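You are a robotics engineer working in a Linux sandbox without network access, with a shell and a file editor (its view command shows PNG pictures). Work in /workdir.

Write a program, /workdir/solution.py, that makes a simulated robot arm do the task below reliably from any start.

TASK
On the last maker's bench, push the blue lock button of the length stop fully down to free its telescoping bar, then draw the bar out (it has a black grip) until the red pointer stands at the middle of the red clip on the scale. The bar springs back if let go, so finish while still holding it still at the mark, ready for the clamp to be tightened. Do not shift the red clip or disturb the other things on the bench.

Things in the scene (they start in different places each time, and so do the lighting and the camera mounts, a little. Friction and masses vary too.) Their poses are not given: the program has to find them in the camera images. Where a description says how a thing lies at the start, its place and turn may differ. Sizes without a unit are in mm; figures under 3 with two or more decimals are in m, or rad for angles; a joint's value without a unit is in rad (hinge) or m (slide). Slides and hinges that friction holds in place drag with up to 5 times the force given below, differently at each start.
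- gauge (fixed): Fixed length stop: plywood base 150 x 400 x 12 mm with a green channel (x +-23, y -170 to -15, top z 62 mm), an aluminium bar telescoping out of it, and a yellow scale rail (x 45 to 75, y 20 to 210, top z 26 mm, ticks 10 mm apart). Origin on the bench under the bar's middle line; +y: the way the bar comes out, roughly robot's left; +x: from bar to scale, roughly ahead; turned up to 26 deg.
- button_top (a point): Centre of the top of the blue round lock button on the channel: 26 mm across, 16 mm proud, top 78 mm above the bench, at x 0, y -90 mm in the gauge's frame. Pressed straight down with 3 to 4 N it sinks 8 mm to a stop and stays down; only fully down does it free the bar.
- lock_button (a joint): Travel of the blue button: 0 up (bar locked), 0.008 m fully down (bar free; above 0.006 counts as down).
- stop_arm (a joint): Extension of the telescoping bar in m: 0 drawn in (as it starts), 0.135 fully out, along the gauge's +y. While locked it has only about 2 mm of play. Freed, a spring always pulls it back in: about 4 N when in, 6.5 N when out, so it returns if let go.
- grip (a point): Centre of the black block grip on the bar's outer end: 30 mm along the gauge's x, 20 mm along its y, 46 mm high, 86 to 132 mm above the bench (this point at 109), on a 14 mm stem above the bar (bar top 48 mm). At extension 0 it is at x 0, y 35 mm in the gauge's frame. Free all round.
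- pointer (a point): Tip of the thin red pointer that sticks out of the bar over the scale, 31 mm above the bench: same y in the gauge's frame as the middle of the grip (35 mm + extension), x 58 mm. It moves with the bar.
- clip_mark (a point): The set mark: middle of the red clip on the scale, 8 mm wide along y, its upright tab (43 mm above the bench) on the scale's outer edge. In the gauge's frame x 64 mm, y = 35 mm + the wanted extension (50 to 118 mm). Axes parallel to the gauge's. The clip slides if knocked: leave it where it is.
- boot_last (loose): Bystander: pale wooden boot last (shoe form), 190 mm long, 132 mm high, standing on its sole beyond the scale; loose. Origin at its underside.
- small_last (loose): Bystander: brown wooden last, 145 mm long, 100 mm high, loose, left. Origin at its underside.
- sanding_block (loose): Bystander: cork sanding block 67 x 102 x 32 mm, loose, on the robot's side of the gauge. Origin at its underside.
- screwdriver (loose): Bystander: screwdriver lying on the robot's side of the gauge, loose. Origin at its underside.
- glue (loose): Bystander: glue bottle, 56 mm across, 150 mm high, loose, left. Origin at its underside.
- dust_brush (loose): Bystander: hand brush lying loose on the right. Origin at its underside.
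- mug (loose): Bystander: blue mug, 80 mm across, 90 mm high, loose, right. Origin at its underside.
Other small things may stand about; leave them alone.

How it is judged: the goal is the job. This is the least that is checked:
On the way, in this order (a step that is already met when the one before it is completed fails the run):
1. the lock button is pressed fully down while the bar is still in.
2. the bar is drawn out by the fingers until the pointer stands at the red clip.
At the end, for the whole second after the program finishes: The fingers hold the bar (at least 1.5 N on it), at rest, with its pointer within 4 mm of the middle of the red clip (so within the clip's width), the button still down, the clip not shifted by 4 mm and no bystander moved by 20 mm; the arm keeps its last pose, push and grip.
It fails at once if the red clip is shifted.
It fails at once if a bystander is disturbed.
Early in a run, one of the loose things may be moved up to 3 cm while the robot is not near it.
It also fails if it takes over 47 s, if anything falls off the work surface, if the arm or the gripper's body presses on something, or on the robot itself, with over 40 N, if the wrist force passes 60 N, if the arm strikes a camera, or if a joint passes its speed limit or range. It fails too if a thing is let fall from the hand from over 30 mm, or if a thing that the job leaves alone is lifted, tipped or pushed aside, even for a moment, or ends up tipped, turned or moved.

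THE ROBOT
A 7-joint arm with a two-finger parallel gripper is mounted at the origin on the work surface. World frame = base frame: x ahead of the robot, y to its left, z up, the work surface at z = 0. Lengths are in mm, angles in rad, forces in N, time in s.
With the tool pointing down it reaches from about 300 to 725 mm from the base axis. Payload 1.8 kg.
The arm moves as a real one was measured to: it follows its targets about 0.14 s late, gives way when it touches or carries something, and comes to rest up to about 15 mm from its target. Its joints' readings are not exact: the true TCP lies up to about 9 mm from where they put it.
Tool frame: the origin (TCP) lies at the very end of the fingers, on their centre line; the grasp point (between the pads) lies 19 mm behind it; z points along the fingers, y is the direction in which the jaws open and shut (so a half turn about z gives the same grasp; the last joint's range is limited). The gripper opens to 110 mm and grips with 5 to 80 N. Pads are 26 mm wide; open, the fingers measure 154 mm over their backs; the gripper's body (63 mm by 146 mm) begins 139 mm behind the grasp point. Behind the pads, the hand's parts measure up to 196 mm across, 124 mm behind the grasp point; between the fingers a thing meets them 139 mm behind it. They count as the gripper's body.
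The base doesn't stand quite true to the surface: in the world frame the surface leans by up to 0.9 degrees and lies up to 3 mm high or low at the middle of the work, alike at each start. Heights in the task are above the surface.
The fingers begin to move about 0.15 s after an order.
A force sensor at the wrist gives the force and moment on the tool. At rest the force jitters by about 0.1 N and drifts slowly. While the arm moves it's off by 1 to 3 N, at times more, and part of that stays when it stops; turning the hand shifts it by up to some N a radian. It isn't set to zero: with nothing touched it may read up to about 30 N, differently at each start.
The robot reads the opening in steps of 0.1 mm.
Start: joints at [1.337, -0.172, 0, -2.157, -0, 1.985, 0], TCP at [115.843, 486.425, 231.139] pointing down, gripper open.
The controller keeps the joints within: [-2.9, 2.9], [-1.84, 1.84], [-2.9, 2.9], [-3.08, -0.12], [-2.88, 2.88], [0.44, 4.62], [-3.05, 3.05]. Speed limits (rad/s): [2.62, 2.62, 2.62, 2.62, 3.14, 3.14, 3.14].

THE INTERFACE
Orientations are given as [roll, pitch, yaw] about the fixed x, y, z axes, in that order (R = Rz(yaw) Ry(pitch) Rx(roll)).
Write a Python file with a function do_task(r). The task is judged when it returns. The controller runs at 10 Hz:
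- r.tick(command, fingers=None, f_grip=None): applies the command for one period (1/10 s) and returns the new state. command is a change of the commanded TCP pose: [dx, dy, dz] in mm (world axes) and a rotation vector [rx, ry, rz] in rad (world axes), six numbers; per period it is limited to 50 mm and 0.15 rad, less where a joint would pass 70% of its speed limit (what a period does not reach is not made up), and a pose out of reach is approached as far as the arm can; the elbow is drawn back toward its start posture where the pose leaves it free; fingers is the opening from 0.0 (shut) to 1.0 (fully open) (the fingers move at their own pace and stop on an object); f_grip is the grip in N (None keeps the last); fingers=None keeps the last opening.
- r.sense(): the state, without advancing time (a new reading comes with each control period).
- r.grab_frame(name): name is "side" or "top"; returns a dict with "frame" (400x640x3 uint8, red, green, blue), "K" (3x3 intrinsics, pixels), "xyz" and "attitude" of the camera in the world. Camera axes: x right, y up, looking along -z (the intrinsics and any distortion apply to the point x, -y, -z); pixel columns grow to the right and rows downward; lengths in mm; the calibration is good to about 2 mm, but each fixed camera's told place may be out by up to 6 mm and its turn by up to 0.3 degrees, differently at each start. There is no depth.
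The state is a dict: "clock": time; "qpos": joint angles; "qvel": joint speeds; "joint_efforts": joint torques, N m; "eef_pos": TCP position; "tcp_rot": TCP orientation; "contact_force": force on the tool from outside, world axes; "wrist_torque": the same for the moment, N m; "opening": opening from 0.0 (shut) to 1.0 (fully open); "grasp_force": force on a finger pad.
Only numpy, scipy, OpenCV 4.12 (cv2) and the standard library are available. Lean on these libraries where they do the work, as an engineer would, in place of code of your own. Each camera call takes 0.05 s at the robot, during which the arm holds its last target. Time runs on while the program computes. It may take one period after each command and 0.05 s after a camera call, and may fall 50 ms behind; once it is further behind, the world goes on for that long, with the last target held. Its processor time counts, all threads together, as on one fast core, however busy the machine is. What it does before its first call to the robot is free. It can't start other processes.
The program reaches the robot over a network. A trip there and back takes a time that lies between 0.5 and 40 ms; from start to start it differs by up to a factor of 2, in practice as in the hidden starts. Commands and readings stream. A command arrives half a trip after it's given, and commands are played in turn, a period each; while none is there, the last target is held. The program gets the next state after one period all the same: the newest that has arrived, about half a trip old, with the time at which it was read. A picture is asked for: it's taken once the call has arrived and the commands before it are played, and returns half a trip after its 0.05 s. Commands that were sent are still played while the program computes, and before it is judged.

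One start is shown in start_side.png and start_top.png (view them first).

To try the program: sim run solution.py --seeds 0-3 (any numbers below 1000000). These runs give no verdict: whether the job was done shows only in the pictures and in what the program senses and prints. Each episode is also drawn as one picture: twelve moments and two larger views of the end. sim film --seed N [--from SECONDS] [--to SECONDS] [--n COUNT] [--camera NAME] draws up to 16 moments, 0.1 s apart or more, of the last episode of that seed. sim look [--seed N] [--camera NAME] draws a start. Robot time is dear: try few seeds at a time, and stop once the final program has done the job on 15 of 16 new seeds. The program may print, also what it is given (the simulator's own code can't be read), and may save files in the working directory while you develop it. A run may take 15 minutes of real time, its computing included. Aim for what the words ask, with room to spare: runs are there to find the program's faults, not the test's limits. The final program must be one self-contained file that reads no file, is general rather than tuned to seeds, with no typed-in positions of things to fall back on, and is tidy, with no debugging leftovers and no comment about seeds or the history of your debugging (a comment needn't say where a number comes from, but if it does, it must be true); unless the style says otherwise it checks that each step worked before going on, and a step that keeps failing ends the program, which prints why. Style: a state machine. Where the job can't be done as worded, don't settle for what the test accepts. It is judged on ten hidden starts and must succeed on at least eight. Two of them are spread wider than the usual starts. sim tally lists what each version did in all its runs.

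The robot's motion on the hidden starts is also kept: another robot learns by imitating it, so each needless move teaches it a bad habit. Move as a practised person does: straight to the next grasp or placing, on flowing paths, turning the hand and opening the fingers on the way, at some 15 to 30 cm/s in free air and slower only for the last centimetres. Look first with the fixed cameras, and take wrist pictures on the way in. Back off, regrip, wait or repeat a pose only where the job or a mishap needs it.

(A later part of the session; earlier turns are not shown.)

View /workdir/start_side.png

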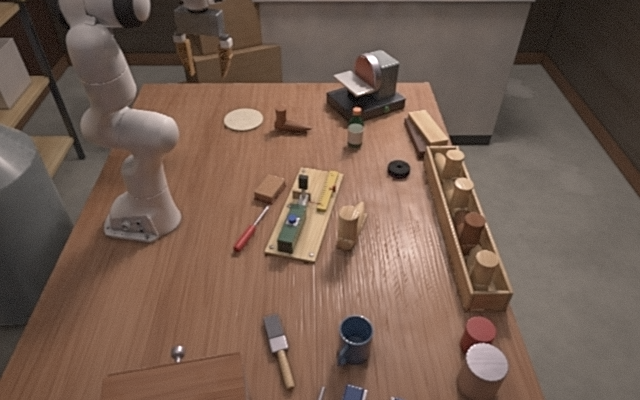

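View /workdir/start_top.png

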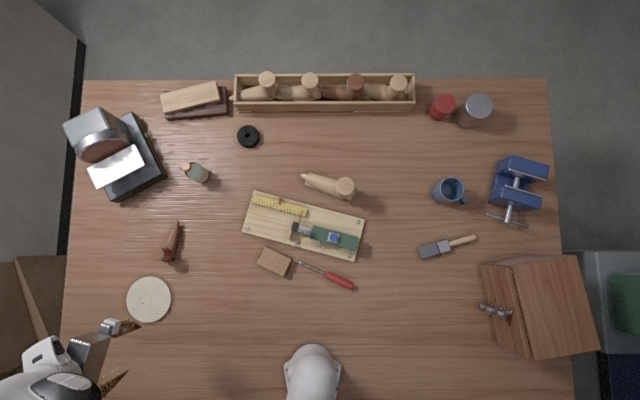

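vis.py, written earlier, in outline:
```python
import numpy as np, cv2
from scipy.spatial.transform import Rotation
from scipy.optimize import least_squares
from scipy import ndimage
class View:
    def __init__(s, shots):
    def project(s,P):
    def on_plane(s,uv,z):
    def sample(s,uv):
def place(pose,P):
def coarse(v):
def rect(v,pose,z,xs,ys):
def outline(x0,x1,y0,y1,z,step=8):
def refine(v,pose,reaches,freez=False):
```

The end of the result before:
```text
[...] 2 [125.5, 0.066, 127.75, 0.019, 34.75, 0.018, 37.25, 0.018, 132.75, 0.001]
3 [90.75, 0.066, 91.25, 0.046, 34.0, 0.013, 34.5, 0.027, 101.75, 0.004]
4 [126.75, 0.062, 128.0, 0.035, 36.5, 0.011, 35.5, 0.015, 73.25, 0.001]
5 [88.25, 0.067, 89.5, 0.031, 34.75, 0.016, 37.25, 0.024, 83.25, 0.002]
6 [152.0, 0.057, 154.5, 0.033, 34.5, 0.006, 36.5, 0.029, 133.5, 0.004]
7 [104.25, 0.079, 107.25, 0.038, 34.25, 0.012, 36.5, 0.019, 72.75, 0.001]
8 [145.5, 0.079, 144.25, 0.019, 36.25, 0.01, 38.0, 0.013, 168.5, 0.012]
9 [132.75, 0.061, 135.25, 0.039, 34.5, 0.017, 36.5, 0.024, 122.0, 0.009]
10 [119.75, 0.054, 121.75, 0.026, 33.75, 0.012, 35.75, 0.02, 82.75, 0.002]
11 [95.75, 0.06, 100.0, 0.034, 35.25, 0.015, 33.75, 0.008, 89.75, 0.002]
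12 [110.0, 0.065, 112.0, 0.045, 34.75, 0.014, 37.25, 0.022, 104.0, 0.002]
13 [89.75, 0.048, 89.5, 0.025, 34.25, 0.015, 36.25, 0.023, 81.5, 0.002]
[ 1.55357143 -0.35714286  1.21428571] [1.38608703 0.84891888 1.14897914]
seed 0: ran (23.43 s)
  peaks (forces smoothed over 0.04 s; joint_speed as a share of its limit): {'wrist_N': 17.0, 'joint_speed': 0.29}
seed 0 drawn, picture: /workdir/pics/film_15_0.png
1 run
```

View /workdir/pics/film_15_0.png

```bash
cd /workdir; cat > a1.py <<'E'
from vis import *; import pickle
np.set_printoptions(suppress=True,linewidth=200,precision=1,floatmode='fixed')
d=pickle.load(open('data/e1.pkl','rb')); L=d['log']; g=d['g']
Rm=place([0,0,g[2]],np.eye(3))
for l in L: print(f'{l[0]:.1f}',(l[1:4]-[*g[:2],0])@Rm.T,(l[4:7]-[*g[:2],0])@Rm.T,(l[7:10]-L[0,7:10])@Rm.T,np.array([l[10]*110,l[11]]),np.degrees([(l[12]%6.2832)-np.pi,l[13],l[14]-g[2]-np.pi/2]))
t=[]
for n,s in d['shots'].items():
  row=[]
  for c in ('side','top'):
    v=View([s[c]]); u,w=v.project(place(g,[0,20,90])).astype(int)
    row.append(cv2.resize(s[c]['frame'][w-65:w+55,u-55:u+55,::-1],None,fx=4,fy=4,interpolation=cv2.INTER_CUBIC))
  t.append(np.vstack(row))
  print(n,red_line(View([s['side']]),d['b'],31,24,50,20,185,1.5))
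cv2.imwrite('pics/z.png',np.vstack([np.hstack(t[:4]),np.hstack(t[4:])]))
E
python3 a1.py
```

View /workdir/pics/z.png

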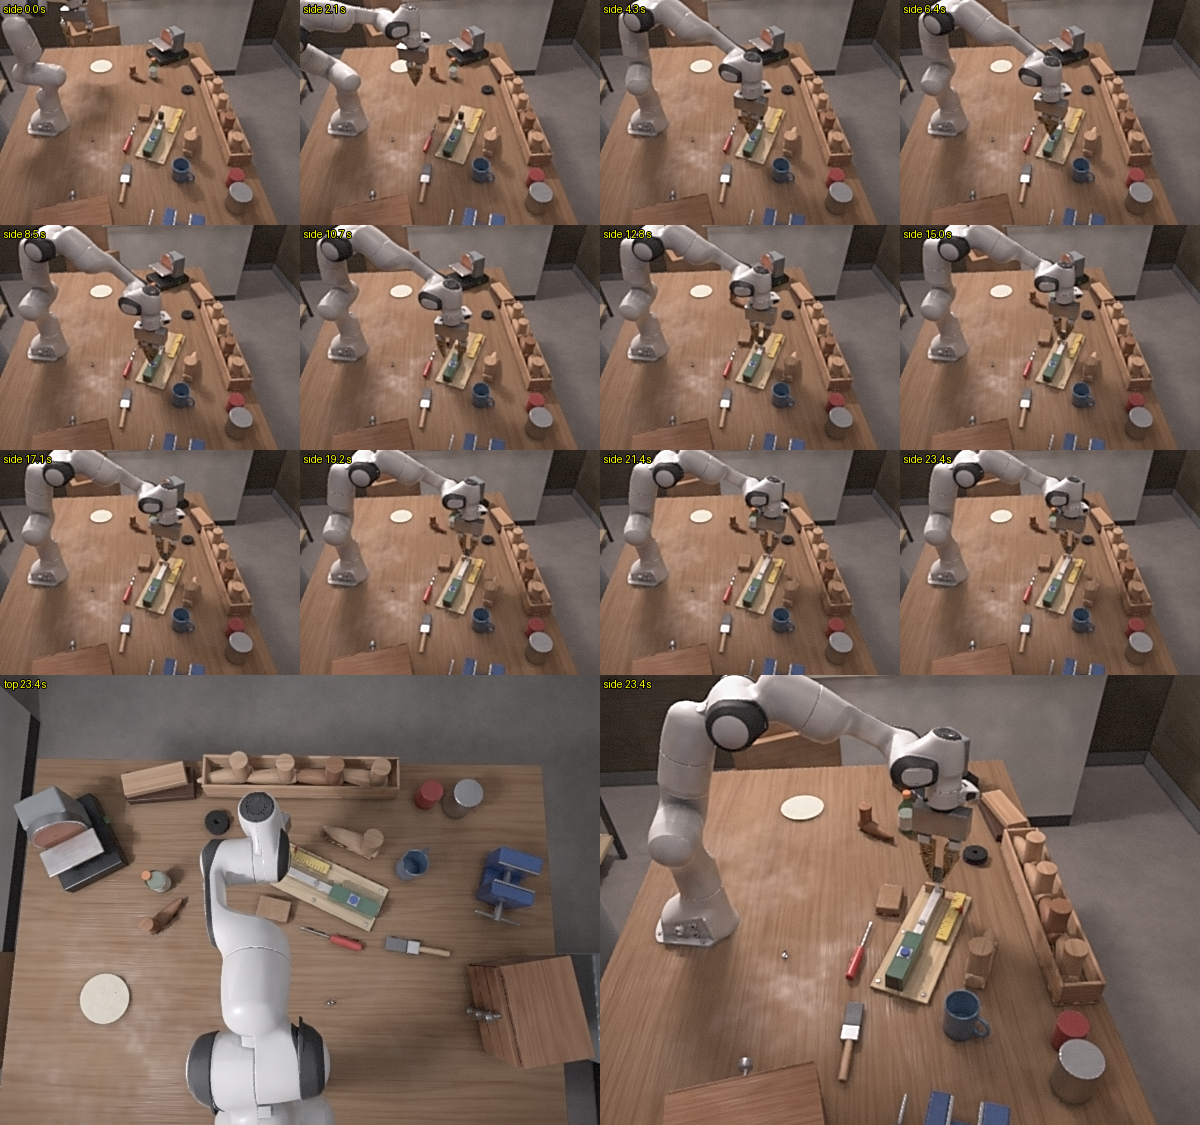

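```text
0.2 [-659.1  365.1  230.9] [-660.9  366.4  231.1] [0.0 0.0 0.0] [110.0   0.0] [ 0.0 -0.0 11.7]
0.3 [-653.5  361.3  230.5] [-660.5  366.4  231.0] [-0.5  0.8  0.5] [106.9   0.0] [ 0.0  0.0 11.7]
0.5 [-644.6  355.1  229.7] [-658.4  365.9  230.0] [-0.3  0.4  0.8] [74.6  0.0] [ 0.1  0.1 11.4]
0.6 [-632.6  346.8  228.7] [-653.8  363.9  227.4] [-1.1  0.8 -0.9] [33.9  0.0] [ 0.1  0.5 11.1]
0.7 [-617.6  336.4  227.4] [-645.5  359.3  224.3] [-1.8  1.7 -0.1] [5.0 0.0] [ 0.3  0.8 10.8]
0.8 [-600.0  324.3  225.9] [-633.1  351.8  222.2] [-2.1 -0.9  0.7] [0.6 0.0] [ 0.5  1.2 10.5]
0.8 [-579.9  310.4  224.2] [-616.2  342.0  221.1] [ 0.1 -0.4  0.0] [0.5 0.0] [ 0.6  1.3 10.1]
0.9 [-557.7  295.1  222.3] [-596.0  330.0  220.6] [-0.7 -0.7 -1.1] [0.5 0.0] [0.6 1.4 9.7]
1.1 [-533.5  278.4  220.3] [-573.4  316.1  220.0] [-0.6  0.8  0.6] [0.5 0.0] [0.5 1.3 9.3]
1.1 [-507.7  260.5  218.1] [-548.8  300.5  218.9] [0.3 1.0 0.0] [0.5 0.0] [0.5 1.2 8.9]
1.2 [-480.4  241.7  215.8] [-522.5  283.6  217.2] [-0.9  0.6  0.0] [0.5 0.0] [0.5 1.1 8.5]
1.4 [-451.8  222.0  213.3] [-494.6  264.8  215.0] [-1.7  1.6 -2.3] [0.5 0.0] [0.4 1.1 8.0]
1.4 [-422.3  201.6  210.8] [-465.6  244.6  212.8] [ 0.4 -1.2 -0.1] [0.5 0.0] [0.4 1.1 7.5]
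1.6 [-392.1  180.8  208.3] [-435.7  223.6  210.4] [-0.9  1.4  0.4] [0.5 0.0] [0.5 1.1 7.0]
1.6 [-361.4  159.6  205.7] [-405.3  201.9  208.1] [-0.3  1.5  1.8] [0.5 0.0] [0.5 1.0 6.5]
1.8 [-330.5  138.2  203.0] [-374.7  179.9  205.6] [-0.7  1.4 -0.4] [0.5 0.0] [0.5 0.8 6.0]
1.9 [-299.5  116.8  200.4] [-344.4  157.3  203.1] [ 1.2  0.5 -0.9] [0.5 0.0] [0.5 0.6 5.5]
1.9 [-268.8   95.6  197.8] [-315.2  133.7  200.1] [ 2.4  1.1 -0.4] [0.5 0.0] [0.7 0.6 5.0]
2.0 [-238.6   74.8  195.2] [-288.3  110.6  196.5] [ 2.1  1.5 -0.1] [0.5 0.0] [0.8 0.2 4.6]
2.1 [-209.1   54.4  192.7] [-262.9   89.1  194.2] [-1.3  0.5 -1.0] [0.5 0.0] [ 0.7 -0.6  4.1]
2.2 [-180.6   34.7  190.3] [-237.4   69.5  193.3] [0.7 0.2 1.3] [0.5 0.0] [ 0.6 -1.5  3.7]
2.4 [-153.3   15.9  188.0] [-210.8   50.7  192.6] [-0.0  0.4 -0.5] [0.5 0.0] [ 0.4 -2.2  3.2]
2.5 [-127.4   -2.0  185.8] [-182.5   30.8  191.1] [-0.7  1.2 -0.5] [0.5 0.0] [-0.0 -2.2  2.8]
2.5 [-103.3  -18.7  183.8] [-155.3   11.1  188.9] [ 0.0 -0.2  0.1] [0.5 0.0] [-0.3 -1.9  2.5]
2.6 [-81.0 -34.0 181.9] [-130.7   -5.9  186.6] [0.9 0.2 0.3] [0.5 0.0] [-0.3 -1.8  2.0]
2.8 [-61.0 -47.9 180.2] [-107.8  -21.3  184.5] [ 0.6  1.8 -1.7] [0.5 0.0] [-0.3 -1.8  1.6]
2.9 [-43.4 -60.1 178.7] [-86.6 -35.5 182.7] [ 1.5 -0.8  0.8] [0.5 0.0] [-0.2 -1.7  1.2]
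3.0 [-28.4 -70.4 177.4] [-67.3 -48.5 181.2] [1.2 0.4 0.6] [0.5 0.0] [-0.2 -1.6  0.8]
3.0 [-16.3 -78.7 176.4] [-50.1 -60.1 179.9] [ 0.6 -1.1  1.3] [0.5 0.0] [-0.2 -1.3  0.5]
3.1 [ -7.4 -84.9 175.6] [-34.8 -70.6 178.4] [ 1.0  0.3 -0.4] [0.5 0.0] [-0.3 -1.0  0.2]
3.2 [ -1.9 -88.7 175.2] [-22.0 -79.6 176.8] [ 1.1 -0.5  0.5] [0.5 0.0] [-0.4 -0.5 -0.0]
3.4 [  0.0 -90.0 175.0] [-12.4 -86.2 175.0] [ 1.0 -1.4  0.3] [0.5 0.0] [-0.5 -0.1 -0.2]
3.5 [  0.0 -90.0 172.0] [ -6.5 -90.0 173.3] [ 0.5 -0.3  0.6] [0.5 0.0] [-0.5  0.4 -0.3]
3.5 [  0.0 -90.0 164.1] [ -4.6 -91.1 171.0] [ 1.1 -0.2 -0.1] [0.5 0.0] [-0.3  0.6 -0.3]
3.6 [  0.0 -90.0 152.9] [ -5.3 -90.5 167.6] [-0.3 -0.0 -0.1] [0.5 0.0] [-0.0  0.6 -0.3]
3.8 [  0.0 -90.0 140.0] [ -4.1 -89.8 162.5] [0.2 0.3 0.5] [0.5 0.0] [ 0.0  0.6 -0.3]
3.9 [  0.0 -90.0 127.1] [ -2.4 -89.4 153.4] [1.2 0.4 1.0] [0.5 0.0] [-0.1  0.6 -0.2]
4.0 [  0.0 -90.0 115.9] [ -1.8 -89.5 140.6] [ 0.1  0.8 -0.3] [0.5 0.0] [-0.1  0.7 -0.2]
4.0 [  0.0 -90.0 108.0] [ -2.0 -90.0 126.8] [ 0.6  0.2 -0.0] [0.5 0.0] [ 0.1  0.9 -0.2]
4.2 [  0.0 -90.0 105.0] [ -2.5 -90.8 114.7] [ 0.8 -0.4 -1.1] [0.5 0.0] [ 0.2  1.0 -0.2]
4.2 [  0.0 -90.0 105.0] [ -2.9 -91.5 106.6] [ 0.6 -0.3 -0.5] [0.5 0.0] [ 0.4  1.2 -0.2]
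4.3 [  0.0 -90.0 105.0] [ -2.9 -91.6 103.2] [ 0.5 -0.1 -0.9] [0.5 0.0] [ 0.5  1.3 -0.2]
4.5 [  0.0 -90.0 105.0] [ -2.6 -91.1 102.5] [ 0.1  0.5 -0.4] [0.5 0.0] [ 0.5  1.1 -0.2]
4.5 [  0.0 -90.0 105.0] [ -2.4 -90.9 101.9] [ 0.4  0.6 -0.1] [0.5 0.0] [ 0.5  1.0 -0.3]
4.7 [  0.0 -90.0 105.0] [ -2.3 -90.5 101.3] [ 0.3  0.3 -0.1] [0.5 0.0] [ 0.5  0.9 -0.3]
4.8 [  0.0 -90.0 105.0] [ -2.2 -90.0 100.7] [ 0.3 -0.3  0.4] [0.5 0.0] [ 0.5  0.7 -0.3]
4.8 [  0.0 -90.0 105.0] [ -2.2 -89.4 100.2] [ 0.4 -0.2 -0.2] [0.5 0.0] [ 0.6  0.6 -0.3]
5.0 [  0.0 -90.0 105.0] [ -2.2 -88.8  99.7] [ 0.3  0.4 -0.1] [0.5 0.0] [ 0.6  0.5 -0.3]
5.2 [  0.0 -90.0 103.5] [ -2.1 -88.2  98.9] [ 0.4 -0.1  0.2] [0.5 0.0] [ 0.6  0.3 -0.3]
5.3 [  0.0 -90.0 102.0] [ -1.9 -87.8  98.7] [ 0.3  0.0 -0.2] [0.5 0.0] [ 0.6  0.2 -0.3]
5.4 [  0.0 -90.0 100.5] [ -1.7 -87.1  98.5] [ 0.0  0.3 -0.3] [0.5 0.0] [ 0.6  0.1 -0.2]
5.5 [  0.0 -90.0  99.0] [ -1.4 -86.6  98.2] [ 0.1 -0.3  0.3] [0.5 0.0] [ 0.5 -0.0 -0.2]
5.6 [  0.0 -90.0  97.5] [ -1.2 -86.2  97.9] [-0.1  0.2  0.2] [0.5 0.0] [ 0.5 -0.1 -0.2]
5.7 [  0.0 -90.0  96.0] [ -0.9 -85.8  97.6] [ 0.4  0.0 -0.0] [0.5 0.0] [ 0.5 -0.2 -0.2]
5.8 [  0.0 -90.0  94.5] [ -0.7 -85.4  97.2] [0.4 0.2 0.2] [0.5 0.0] [ 0.4 -0.3 -0.2]
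5.9 [  0.0 -90.0  93.0] [ -0.8 -85.0  96.3] [0.6 0.2 0.3] [0.5 0.0] [ 0.4 -0.4 -0.2]
6.0 [  0.0 -90.0  91.5] [ -1.1 -84.7  95.2] [0.1 0.4 0.2] [0.5 0.0] [ 0.4 -0.5 -0.2]
6.1 [  0.0 -90.0  90.0] [ -1.4 -84.6  94.0] [ 0.0  0.4 -0.1] [0.5 0.0] [ 0.4 -0.5 -0.2]
6.2 [  0.0 -90.0  88.5] [ -1.5 -84.6  92.6] [ 0.4 -0.4  0.3] [0.5 0.0] [ 0.4 -0.6 -0.2]
6.3 [  0.0 -90.0  87.0] [ -1.6 -84.6  91.1] [ 0.1 -0.2  0.3] [0.5 0.0] [ 0.4 -0.6 -0.1]
6.4 [  0.0 -90.0  85.5] [ -1.6 -84.6  89.5] [-0.2  0.2 -0.3] [0.5 0.0] [ 0.4 -0.6 -0.1]
6.5 [  0.0 -90.0  84.0] [ -1.6 -84.6  88.0] [-0.1 -0.4 -0.1] [0.5 0.0] [ 0.4 -0.6 -0.1]
6.6 [  0.0 -90.0  82.5] [ -1.5 -84.7  86.4] [0.0 0.4 0.1] [0.5 0.0] [ 0.4 -0.6 -0.0]
6.7 [  0.0 -90.0  81.0] [ -1.5 -84.7  84.9] [0.5 0.1 0.3] [0.5 0.0] [ 0.4 -0.6  0.0]
6.8 [  0.0 -90.0  79.5] [ -1.5 -84.7  83.4] [ 0.3  0.2 -0.1] [0.5 0.0] [ 0.4 -0.6  0.0]
6.9 [  0.0 -90.0  78.0] [ -1.5 -84.7  81.9] [-0.3  0.0  0.4] [0.5 0.0] [ 0.4 -0.6  0.1]
7.0 [  0.0 -90.0  76.5] [ -1.5 -84.8  80.4] [0.1 0.1 0.2] [0.5 0.0] [ 0.4 -0.6  0.1]
7.1 [  0.0 -90.0  75.0] [ -1.4 -84.8  79.5] [-1.3  0.1  4.3] [0.5 2.0] [ 0.4 -0.6  0.2]
7.2 [  0.0 -90.0  73.5] [ -1.4 -84.8  79.4] [-1.4  0.2  5.1] [0.5 2.7] [ 0.4 -0.6  0.2]
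7.3 [  0.0 -90.0  72.0] [ -1.4 -84.8  79.3] [-1.5  0.1  6.5] [0.5 3.1] [ 0.4 -0.6  0.2]
7.4 [  0.0 -90.0  70.5] [ -1.3 -84.8  79.2] [-2.1  0.0  7.3] [0.5 3.7] [ 0.4 -0.7  0.2]
7.5 [  0.0 -90.0  69.0] [ -1.3 -84.8  79.1] [-2.0  0.0  8.0] [0.5 4.0] [ 0.4 -0.7  0.3]
7.6 [  0.0 -90.0  67.5] [ -1.3 -84.8  79.0] [-2.2  0.1  8.1] [0.5 4.0] [ 0.4 -0.7  0.3]
7.7 [  0.0 -90.0  66.0] [ -1.3 -84.8  78.9] [-2.1  0.3  8.0] [0.5 4.0] [ 0.4 -0.7  0.3]
7.8 [  0.0 -90.0  64.5] [ -1.3 -84.8  78.7] [-2.2  0.4  8.0] [0.5 4.0] [ 0.4 -0.7  0.4]
7.9 [  0.0 -90.0  63.0] [ -1.3 -84.8  78.1] [-2.5  0.6  8.3] [0.5 4.0] [ 0.3 -0.7  0.4]
8.0 [  0.0 -90.0  61.5] [ -1.3 -84.8  77.4] [-2.0 -0.3  8.1] [0.5 4.0] [ 0.3 -0.8  0.4]
8.1 [  0.0 -90.0  60.0] [ -1.3 -84.8  76.6] [-2.1  0.1  8.2] [0.5 4.0] [ 0.2 -0.8  0.4]
8.2 [  0.0 -90.0  58.5] [ -1.4 -84.8  75.8] [-2.2 -0.1  8.4] [0.5 4.0] [ 0.1 -0.8  0.5]
8.3 [  0.0 -90.0  57.0] [ -1.4 -84.8  74.7] [-1.9 -0.1  8.3] [0.5 4.0] [ 0.1 -0.8  0.5]
8.4 [  0.0 -90.0  55.5] [ -1.4 -84.8  73.3] [-2.0 -0.1  8.4] [0.5 4.0] [ 0.0 -0.8  0.5]
8.5 [  0.0 -90.0  54.0] [ -1.4 -84.8  71.8] [-2.3  0.2  8.1] [0.5 4.0] [ 0.0 -0.8  0.5]
8.6 [  0.0 -90.0  52.5] [ -1.3 -84.8  70.8] [-3.6 -0.6 13.0] [0.5 6.3] [ 0.0 -0.8  0.6]
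8.7 [  0.0 -90.0  51.0] [ -1.3 -84.8  70.7] [-3.3 -0.1 13.6] [0.5 6.9] [ 0.0 -0.8  0.6]
8.8 [  0.0 -90.0  49.5] [ -1.3 -84.8  70.7] [-3.8 -0.1 13.8] [0.5 6.9] [ 0.0 -0.8  0.6]
8.9 [  0.0 -90.0  48.0] [ -1.3 -84.8  70.7] [-3.9 -0.2 14.5] [0.5 7.2] [ 0.0 -0.8  0.6]
9.0 [  0.0 -90.0  48.0] [ -1.3 -84.8  70.6] [-3.9 -0.1 15.0] [0.5 7.4] [ 0.0 -0.8  0.7]
9.1 [  0.0 -90.0  48.0] [ -1.3 -84.8  70.6] [-4.0 -0.3 15.2] [0.5 7.6] [ 0.0 -0.8  0.7]
9.2 [  0.0 -90.0  48.0] [ -1.3 -84.8  70.6] [-4.1 -0.4 15.7] [0.5 7.8] [ 0.0 -0.8  0.7]
9.3 [  0.0 -90.0  48.0] [ -1.3 -84.8  70.6] [-4.2 -0.2 15.8] [0.5 7.9] [ 0.0 -0.8  0.7]
9.6 [  0.0 -90.0  52.2] [ -1.3 -84.8  70.5] [-4.3 -0.1 16.5] [0.5 8.2] [ 0.1 -0.8  0.7]
9.7 [  0.0 -90.0  62.8] [ -1.2 -84.8  70.7] [-4.1 -0.4 14.3] [0.5 7.0] [ 0.0 -0.8  0.7]
9.8 [  0.0 -90.0  76.5] [ -1.2 -84.8  71.2] [-2.8 -0.0  7.9] [0.5 4.0] [ 0.0 -0.8  0.7]
9.9 [  0.0 -90.0  90.2] [ -1.2 -84.8  72.1] [-0.3  0.3 -0.1] [0.5 0.0] [ 0.0 -0.7  0.7]
10.0 [  0.0 -90.0 100.8] [ -0.5 -84.9  74.8] [-1.0  0.1 -1.2] [0.5 0.0] [ 0.1 -0.7  0.8]
10.1 [  0.0 -90.0 105.0] [  0.5 -84.8  81.6] [-0.2  1.0 -0.7] [0.5 0.0] [ 0.2 -0.6  0.8]
10.2 [  0.0 -90.0 105.0] [  1.9 -84.6  90.3] [-0.2  0.9  0.4] [0.5 0.0] [ 0.0 -0.7  0.8]
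10.3 [  0.0 -90.0 105.0] [  2.7 -84.6  96.7] [-0.1 -0.5  0.7] [3.5 0.0] [-0.2 -0.7  0.8]
10.4 [  0.0 -90.0 105.0] [  2.7 -84.6  99.1] [0.2 0.1 0.4] [35.8  0.0] [-0.2 -0.8  0.8]
10.6 [  0.0 -87.5 104.9] [  2.3 -84.6  99.2] [ 0.5 -0.0  0.1] [65.8  0.0] [-0.2 -0.7  0.8]
10.7 [  0.0 -80.7 104.6] [  2.2 -83.6  99.1] [ 0.6 -0.5 -0.2] [65.9  0.0] [-0.2 -0.7  0.8]
10.8 [  0.0 -70.5 104.2] [  2.0 -80.2  99.1] [ 0.2 -1.1 -0.3] [66.1  0.0] [-0.2 -0.8  0.7]
10.9 [  0.0 -57.6 103.7] [  1.4 -73.2  99.0] [ 1.0 -1.2 -0.5] [66.1  0.0] [-0.1 -0.8  0.6]
11.0 [  0.0 -43.0 103.1] [  0.3 -63.0  99.0] [ 1.1 -1.1  0.4] [66.1  0.0] [-0.1 -0.9  0.6]
11.1 [  0.0 -27.5 102.5] [ -1.2 -50.2  99.0] [ 0.2 -1.1  0.2] [66.1  0.0] [-0.1 -0.9  0.6]
11.2 [ -0.0 -12.0 101.9] [ -2.9 -35.3  99.3] [-0.7  0.8  0.1] [66.1  0.0] [-0.1 -1.0  0.6]
11.3 [ -0.0   2.6 101.3] [ -4.3 -19.2 100.2] [-0.7 -0.6 -0.2] [66.1  0.0] [-0.2 -1.0  0.6]
11.4 [ -0.0  15.5 100.8] [ -5.2  -3.4 100.9] [ 0.7 -0.3 -1.5] [66.1  0.0] [-0.3 -1.0  0.6]
11.5 [ -0.0  25.7 100.4] [ -5.8  10.9 100.9] [ 0.2 -0.2 -0.5] [66.1  0.0] [-0.4 -1.0  0.7]
11.6 [ -0.0  32.5 100.1] [ -6.0  22.8 100.3] [ 0.3 -0.0  1.4] [66.1  0.0] [-0.3 -1.0  0.7]
11.7 [ -0.0  35.0 100.0] [-5.8 31.5 99.5] [1.4 0.5 0.3] [66.1  0.0] [-0.3 -1.0  0.7]
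11.8 [ -0.0  35.0 100.0] [-5.4 36.5 98.7] [ 0.0  0.4 -0.2] [66.1  0.0] [-0.3 -1.0  0.7]
11.9 [ -0.0  35.0 100.0] [-4.9 37.9 98.2] [ 0.8  0.5 -0.1] [66.1  0.0] [-0.2 -1.0  0.7]
12.0 [ -0.0  35.0 100.0] [-4.6 37.9 98.0] [ 0.5 -0.0 -0.2] [66.1  0.0] [-0.2 -1.0  0.7]
12.1 [ -0.0  35.0 100.0] [-4.5 37.9 98.1] [ 0.3  0.0 -0.2] [66.1  0.0] [-0.2 -1.0  0.7]
12.2 [ -0.0  35.0 100.0] [-4.5 37.9 98.2] [0.3 0.3 0.0] [66.1  0.0] [-0.2 -1.0  0.7]
12.5 [ -0.0  35.0 100.0] [-4.5 38.0 98.2] [0.2 0.3 0.1] [66.1  0.0] [-0.2 -1.0  0.7]
12.6 [ -0.0  35.0 100.0] [-4.5 37.9 98.2] [ 0.0  0.3 -0.2] [62.9  0.0] [-0.2 -1.0  0.7]
12.7 [ -0.0  35.0 100.0] [ 4.9 37.9 98.7] [ 16.1   0.8 -12.4] [30.7  8.3] [-1.5 -1.1  0.7]
12.8 [ -0.0  35.0 100.0] [ 6.5 37.9 98.5] [2.6 1.3 3.0] [28.3 30.0] [-1.3 -1.0  0.7]
12.9 [ -0.0  35.0 100.0] [ 6.4 37.9 98.6] [ 4.3  1.0 -0.8] [28.3 30.0] [-1.2 -1.0  0.7]
13.0 [ -0.0  35.0 100.0] [ 6.4 37.9 98.6] [ 4.4  1.0 -0.7] [28.3 30.0] [-1.2 -1.0  0.7]
13.1 [ -0.0  35.0 100.0] [ 6.4 37.9 98.6] [ 4.2  1.1 -1.1] [28.3 30.0] [-1.2 -1.0  0.7]
13.2 [ -0.0  35.0 100.0] [ 6.4 37.9 98.6] [ 4.4  1.2 -1.1] [28.3 30.0] [-1.2 -1.0  0.7]
13.3 [ -0.0  35.0 100.0] [ 6.4 37.9 98.6] [ 4.2  1.2 -0.9] [28.3 30.0] [-1.2 -1.0  0.7]
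13.4 [ -0.0  35.0 100.0] [ 6.4 37.9 98.6] [ 4.5  1.3 -0.8] [28.3 30.0] [-1.2 -1.0  0.7]
13.5 [ -0.0  35.0 100.0] [ 6.4 37.9 98.6] [ 4.1  1.2 -0.7] [28.3 30.0] [-1.2 -1.0  0.7]
13.6 [ -0.0  35.0 100.0] [ 6.4 37.9 98.6] [ 4.2  1.2 -0.7] [28.3 30.0] [-1.2 -1.0  0.7]
13.7 [ -0.0  35.0 100.0] [ 6.4 37.9 98.6] [ 4.2  1.4 -0.4] [28.3 30.0] [-1.2 -1.0  0.7]
13.8 [ -0.0  35.0 100.0] [ 6.4 37.9 98.6] [ 4.0  1.1 -0.6] [28.3 30.0] [-1.2 -1.0  0.7]
13.9 [ -0.0  35.0 100.0] [ 6.4 37.9 98.6] [ 4.2  1.3 -0.7] [28.3 30.0] [-1.2 -1.0  0.7]
14.2 [ -0.0  36.6 100.0] [ 6.4 37.9 98.6] [ 4.0  1.0 -0.5] [28.3 30.0] [-1.2 -1.0  0.7]
14.2 [ -0.0  40.9 100.0] [ 6.4 38.0 98.6] [ 4.5 -0.4 -0.9] [28.3 30.0] [-1.2 -1.0  0.7]
14.3 [  0.0  47.5 100.0] [ 6.4 38.1 98.6] [ 4.8 -2.4 -1.1] [28.3 30.0] [-1.2 -0.9  0.6]
14.4 [  0.0  55.7 100.0] [ 6.4 38.3 98.6] [ 4.6 -4.7 -1.1] [28.3 30.0] [-1.2 -0.7  0.5]
14.6 [  0.0  65.1 100.0] [ 6.3 40.0 98.7] [ 4.8 -5.3 -1.2] [28.2 30.0] [-1.1 -0.5  0.5]
14.7 [  0.0  75.0 100.0] [ 6.3 45.4 98.7] [ 4.4 -6.1 -0.8] [28.2 30.0] [-1.1 -0.4  0.4]
14.8 [  0.0  84.9 100.0] [ 6.2 53.7 98.8] [ 4.5 -5.9 -0.7] [28.2 30.0] [-1.1 -0.3  0.4]
14.8 [  0.0  94.3 100.0] [ 6.1 63.3 98.9] [ 3.9 -5.7 -1.3] [28.2 30.0] [-1.1 -0.2  0.4]
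14.9 [  0.0 102.5 100.0] [ 6.0 73.0 99.0] [ 4.1 -6.0 -0.7] [28.2 30.0] [-1.1 -0.2  0.4]
15.1 [  0.0 109.1 100.0] [ 5.9 81.9 99.1] [ 4.0 -6.1  0.4] [28.2 30.0] [-1.0 -0.1  0.4]
15.2 [  0.0 113.4 100.0] [ 5.8 89.4 99.2] [ 3.0 -5.1 -0.3] [28.2 30.0] [-1.0 -0.1  0.4]
15.2 [  0.0 115.0 100.0] [ 5.7 95.0 99.2] [ 3.8 -4.7  0.0] [28.2 30.0] [-0.9 -0.1  0.5]
15.3 [  0.0 115.0 100.0] [ 5.7 98.4 99.3] [ 4.0 -5.4 -0.2] [28.2 30.0] [-0.9 -0.1  0.5]
15.4 [  0.0 115.0 100.0] [ 5.6 99.6 99.3] [ 3.6 -5.0  0.3] [28.2 30.0] [-0.9 -0.1  0.5]
15.6 [  0.0 115.0 100.0] [ 5.6 99.7 99.3] [ 3.5 -5.5 -0.2] [28.2 30.0] [-0.8 -0.1  0.5]
15.7 [  0.0 115.0 100.0] [ 5.6 99.7 99.3] [ 3.6 -5.4 -0.0] [28.2 30.0] [-0.8 -0.1  0.5]
15.8 [  0.0 115.0 100.0] [ 5.6 99.7 99.3] [ 3.6 -5.4 -0.2] [28.2 30.0] [-0.8 -0.1  0.5]
15.8 [  0.0 115.0 100.0] [ 5.6 99.7 99.3] [ 3.4 -5.2  0.1] [28.2 30.0] [-0.8 -0.1  0.5]
15.9 [  0.0 115.0 100.0] [ 5.6 99.7 99.3] [ 3.5 -5.3  0.0] [28.2 30.0] [-0.8 -0.1  0.5]
16.1 [  0.0 115.0 100.0] [ 5.6 99.7 99.3] [ 3.4 -5.5 -0.1] [28.2 30.0] [-0.8 -0.1  0.5]
16.1 [  0.0 115.0 100.0] [ 5.6 99.7 99.3] [ 3.6 -5.5 -0.0] [28.2 30.0] [-0.8 -0.0  0.5]
16.2 [  0.0 115.0 100.0] [ 5.6 99.6 99.3] [ 3.7 -5.4 -0.1] [28.2 30.0] [-0.8 -0.0  0.5]
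16.4 [  0.0 115.0 100.0] [ 5.6 99.7 99.3] [ 3.6 -5.3  0.1] [28.2 30.0] [-0.9 -0.0  0.5]
16.4 [  0.0 115.0 100.0] [ 5.6 99.6 99.3] [ 3.5 -5.3 -0.1] [28.2 30.0] [-0.9 -0.0  0.5]
16.7 [  0.0 116.9 100.0] [ 5.6 99.7 99.3] [ 3.7 -5.4  0.0] [28.2 30.0] [-0.9  0.0  0.5]
16.8 [  0.0 122.0 100.0] [  5.6 100.0  99.3] [ 3.5 -5.8 -0.1] [28.2 30.0] [-0.9  0.0  0.5]
16.9 [  0.0 129.2 100.0] [  5.6 102.1  99.3] [ 4.3 -6.3 -0.4] [28.2 30.0] [-0.8  0.0  0.5]
17.0 [  0.0 137.5 100.0] [  5.5 106.8  99.4] [ 4.5 -7.1  0.0] [28.2 30.0] [-0.8  0.0  0.5]
17.1 [ -0.0 145.8 100.0] [  5.4 113.7  99.4] [ 3.7 -6.1  1.3] [28.2 30.0] [-0.8  0.0  0.5]
17.2 [ -0.0 153.0 100.0] [  5.3 121.7  99.5] [ 4.2 -6.6 -0.4] [28.2 30.0] [-0.8  0.0  0.5]
17.3 [ -0.0 158.1 100.0] [  5.2 129.7  99.6] [ 2.9 -6.6  0.1] [28.2 30.0] [-0.8  0.1  0.5]
17.4 [ -0.0 160.0 100.0] [  5.1 136.3  99.7] [ 3.5 -6.0 -0.1] [28.1 30.0] [-0.8  0.1  0.5]
17.5 [ -0.0 160.0 100.0] [  5.1 140.8  99.7] [ 3.3 -5.8  0.1] [28.1 30.0] [-0.7  0.1  0.5]
17.6 [ -0.0 160.0 100.0] [  5.1 142.6  99.8] [ 2.7 -5.5  0.6] [28.1 30.0] [-0.7  0.1  0.5]
17.7 [ -0.0 160.0 100.0] [  5.1 142.7  99.8] [ 2.8 -6.2  0.4] [28.1 30.0] [-0.7  0.1  0.5]
17.8 [ -0.0 160.0 100.0] [  5.1 142.7  99.8] [ 2.8 -5.9  0.4] [28.1 30.0] [-0.7  0.1  0.5]
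17.9 [ -0.0 160.0 100.0] [  5.0 142.7  99.8] [ 2.8 -6.0  0.4] [28.1 30.0] [-0.7  0.1  0.5]
18.0 [ -0.0 160.0 100.0] [  5.0 142.7  99.8] [ 2.9 -6.0  0.6] [28.1 30.0] [-0.7  0.1  0.5]
18.1 [ -0.0 160.0 100.0] [  5.0 142.7  99.8] [ 2.9 -5.9  0.4] [28.1 30.0] [-0.7  0.1  0.5]
18.2 [ -0.0 160.0 100.0] [  5.0 142.7  99.8] [ 2.6 -5.9  0.4] [28.1 30.0] [-0.7  0.1  0.5]
18.5 [ -0.0 161.5 100.0] [  5.1 142.7  99.8] [ 3.1 -6.1  0.1] [28.1 30.0] [-0.7  0.2  0.5]
18.6 [ -0.0 163.0 100.0] [  5.0 142.8  99.8] [ 2.8 -6.4  0.6] [28.1 30.0] [-0.7  0.2  0.6]
18.7 [ -0.0 164.5 100.0] [  5.0 143.3  99.8] [ 2.9 -6.7  0.2] [28.1 30.0] [-0.7  0.2  0.6]
18.8 [ -0.0 166.0 100.0] [  5.0 144.4  99.8] [ 2.9 -6.7  0.7] [28.1 30.0] [-0.7  0.2  0.6]
18.9 [ -0.0 167.5 100.0] [  5.0 146.0  99.8] [ 2.9 -6.1  0.4] [28.1 30.0] [-0.7  0.2  0.6]
19.0 [ -0.0 169.0 100.0] [  5.0 147.5  99.8] [ 2.9 -6.4  0.4] [28.1 30.0] [-0.7  0.2  0.6]
19.1 [ -0.0 170.5 100.0] [  5.0 149.1  99.8] [ 2.8 -6.8  0.5] [28.1 30.0] [-0.6  0.2  0.6]
19.2 [ -0.0 172.0 100.0] [  4.9 150.5  99.9] [ 3.2 -6.5  0.9] [28.1 30.0] [-0.6  0.2  0.6]
19.3 [ -0.0 173.5 100.0] [  4.9 151.9  99.9] [ 2.6 -6.6  0.5] [28.1 30.0] [-0.6  0.3  0.6]
19.4 [ -0.0 175.0 100.0] [  4.9 153.3  99.9] [ 2.8 -6.8  0.3] [28.1 30.0] [-0.6  0.3  0.6]
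19.5 [ -0.0 176.5 100.0] [  4.9 154.7  99.9] [ 2.6 -6.9  0.7] [28.1 30.0] [-0.6  0.3  0.6]
19.6 [ -0.0 178.0 100.0] [  4.9 156.1  99.9] [ 3.3 -6.7  0.9] [28.1 30.0] [-0.6  0.3  0.6]
19.7 [ -0.0 179.5 100.0] [  4.8 157.5  99.9] [ 2.6 -6.4  0.6] [28.1 30.0] [-0.6  0.3  0.6]
19.8 [ -0.0 181.0 100.0] [  4.8 158.9  99.9] [ 3.1 -6.7  1.1] [28.1 30.0] [-0.6  0.3  0.6]
19.9 [ -0.0 182.5 100.0] [  4.8 160.3 100.0] [ 2.9 -7.4  0.6] [28.1 30.0] [-0.6  0.3  0.6]
20.0 [ -0.0 184.0 100.0] [  4.8 161.7 100.0] [ 3.2 -7.1  1.2] [28.1 30.0] [-0.6  0.3  0.6]
20.1 [ -0.0 185.5 100.0] [  4.8 163.1 100.0] [ 3.1 -6.7  0.4] [28.1 30.0] [-0.6  0.3  0.6]
20.2 [ -0.0 187.0 100.0] [  4.7 164.5 100.0] [ 3.0 -7.0  1.1] [28.1 30.0] [-0.6  0.3  0.6]
20.3 [ -0.0 188.5 100.0] [  4.7 166.0 100.0] [ 3.0 -7.0  1.0] [28.1 30.0] [-0.6  0.4  0.6]
20.4 [ -0.0 190.0 100.0] [  4.7 167.4 100.0] [ 2.9 -7.3  1.3] [28.1 30.0] [-0.6  0.4  0.6]
20.5 [ -0.0 191.5 100.0] [  4.7 168.8 100.1] [ 2.7 -7.2  1.0] [28.1 30.0] [-0.6  0.4  0.6]
20.6 [ -0.0 193.0 100.0] [  4.7 170.2 100.1] [ 2.9 -6.9  0.9] [28.1 30.0] [-0.6  0.4  0.6]
20.7 [ -0.0 194.5 100.0] [  4.7 171.6 100.1] [ 3.0 -6.7  0.7] [28.1 30.0] [-0.5  0.4  0.6]
20.8 [ -0.0 196.0 100.0] [  4.6 173.0 100.1] [ 2.4 -7.0  1.0] [28.1 30.0] [-0.5  0.4  0.6]
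20.9 [ -0.0 197.5 100.0] [  4.6 174.2 100.1] [ 3.0 -8.4  1.6] [28.1 30.0] [-0.5  0.4  0.6]
21.0 [ -0.0 199.0 100.0] [  4.6 174.2 100.1] [ 2.8 -8.3  1.1] [28.1 30.0] [-0.5  0.5  0.6]
21.1 [ -0.0 200.5 100.0] [  4.5 174.3 100.1] [ 2.6 -8.8  1.4] [28.1 30.0] [-0.4  0.6  0.5]
21.2 [ -0.0 202.0 100.0] [  4.5 174.3 100.1] [ 2.5 -9.2  1.5] [28.1 30.0] [-0.3  0.7  0.5]
21.3 [ -0.0 203.5 100.0] [  4.5 174.3 100.1] [ 2.4 -9.5  1.7] [28.1 30.0] [-0.3  0.8  0.5]
21.4 [ -0.0 205.0 100.0] [  4.5 174.3 100.1] [  2.2 -10.1   1.7] [28.1 30.0] [-0.3  0.9  0.5]
21.5 [ -0.0 205.0 100.0] [  4.5 174.3 100.1] [  2.2 -10.6   1.7] [28.1 30.0] [-0.3  1.0  0.5]
21.6 [ -0.0 205.0 100.0] [  4.5 174.3 100.1] [  2.2 -10.1   1.7] [28.1 30.0] [-0.2  1.1  0.5]
21.7 [ -0.0 205.0 100.0] [  4.5 174.3 100.1] [  2.2 -10.3   1.6] [28.1 30.0] [-0.2  1.1  0.5]
21.8 [ -0.0 205.0 100.0] [  4.5 174.3 100.1] [  2.2 -10.0   1.8] [28.1 30.0] [-0.2  1.1  0.5]
21.9 [ -0.0 205.0 100.0] [  4.5 174.2 100.1] [  2.3 -10.2   1.9] [28.1 30.0] [-0.2  1.1  0.5]
22.0 [ -0.0 205.0 100.0] [  4.5 174.3 100.1] [  2.3 -10.2   1.9] [28.1 30.0] [-0.2  1.2  0.5]
above (np.float64(35.25), np.float32(0.019441932))
pressed (np.float64(34.75), np.float32(0.020284563))
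up (np.float64(34.5), np.float32(0.02201064))
at (np.float64(35.25), np.float32(0.02021034))
grip (np.float64(35.0), np.float32(0.019329205))
80 (np.float64(95.0), np.float32(0.025478005))
125 (np.float64(139.0), np.float32(0.015041202))
end (np.float64(168.5), np.float32(0.015901774))
```

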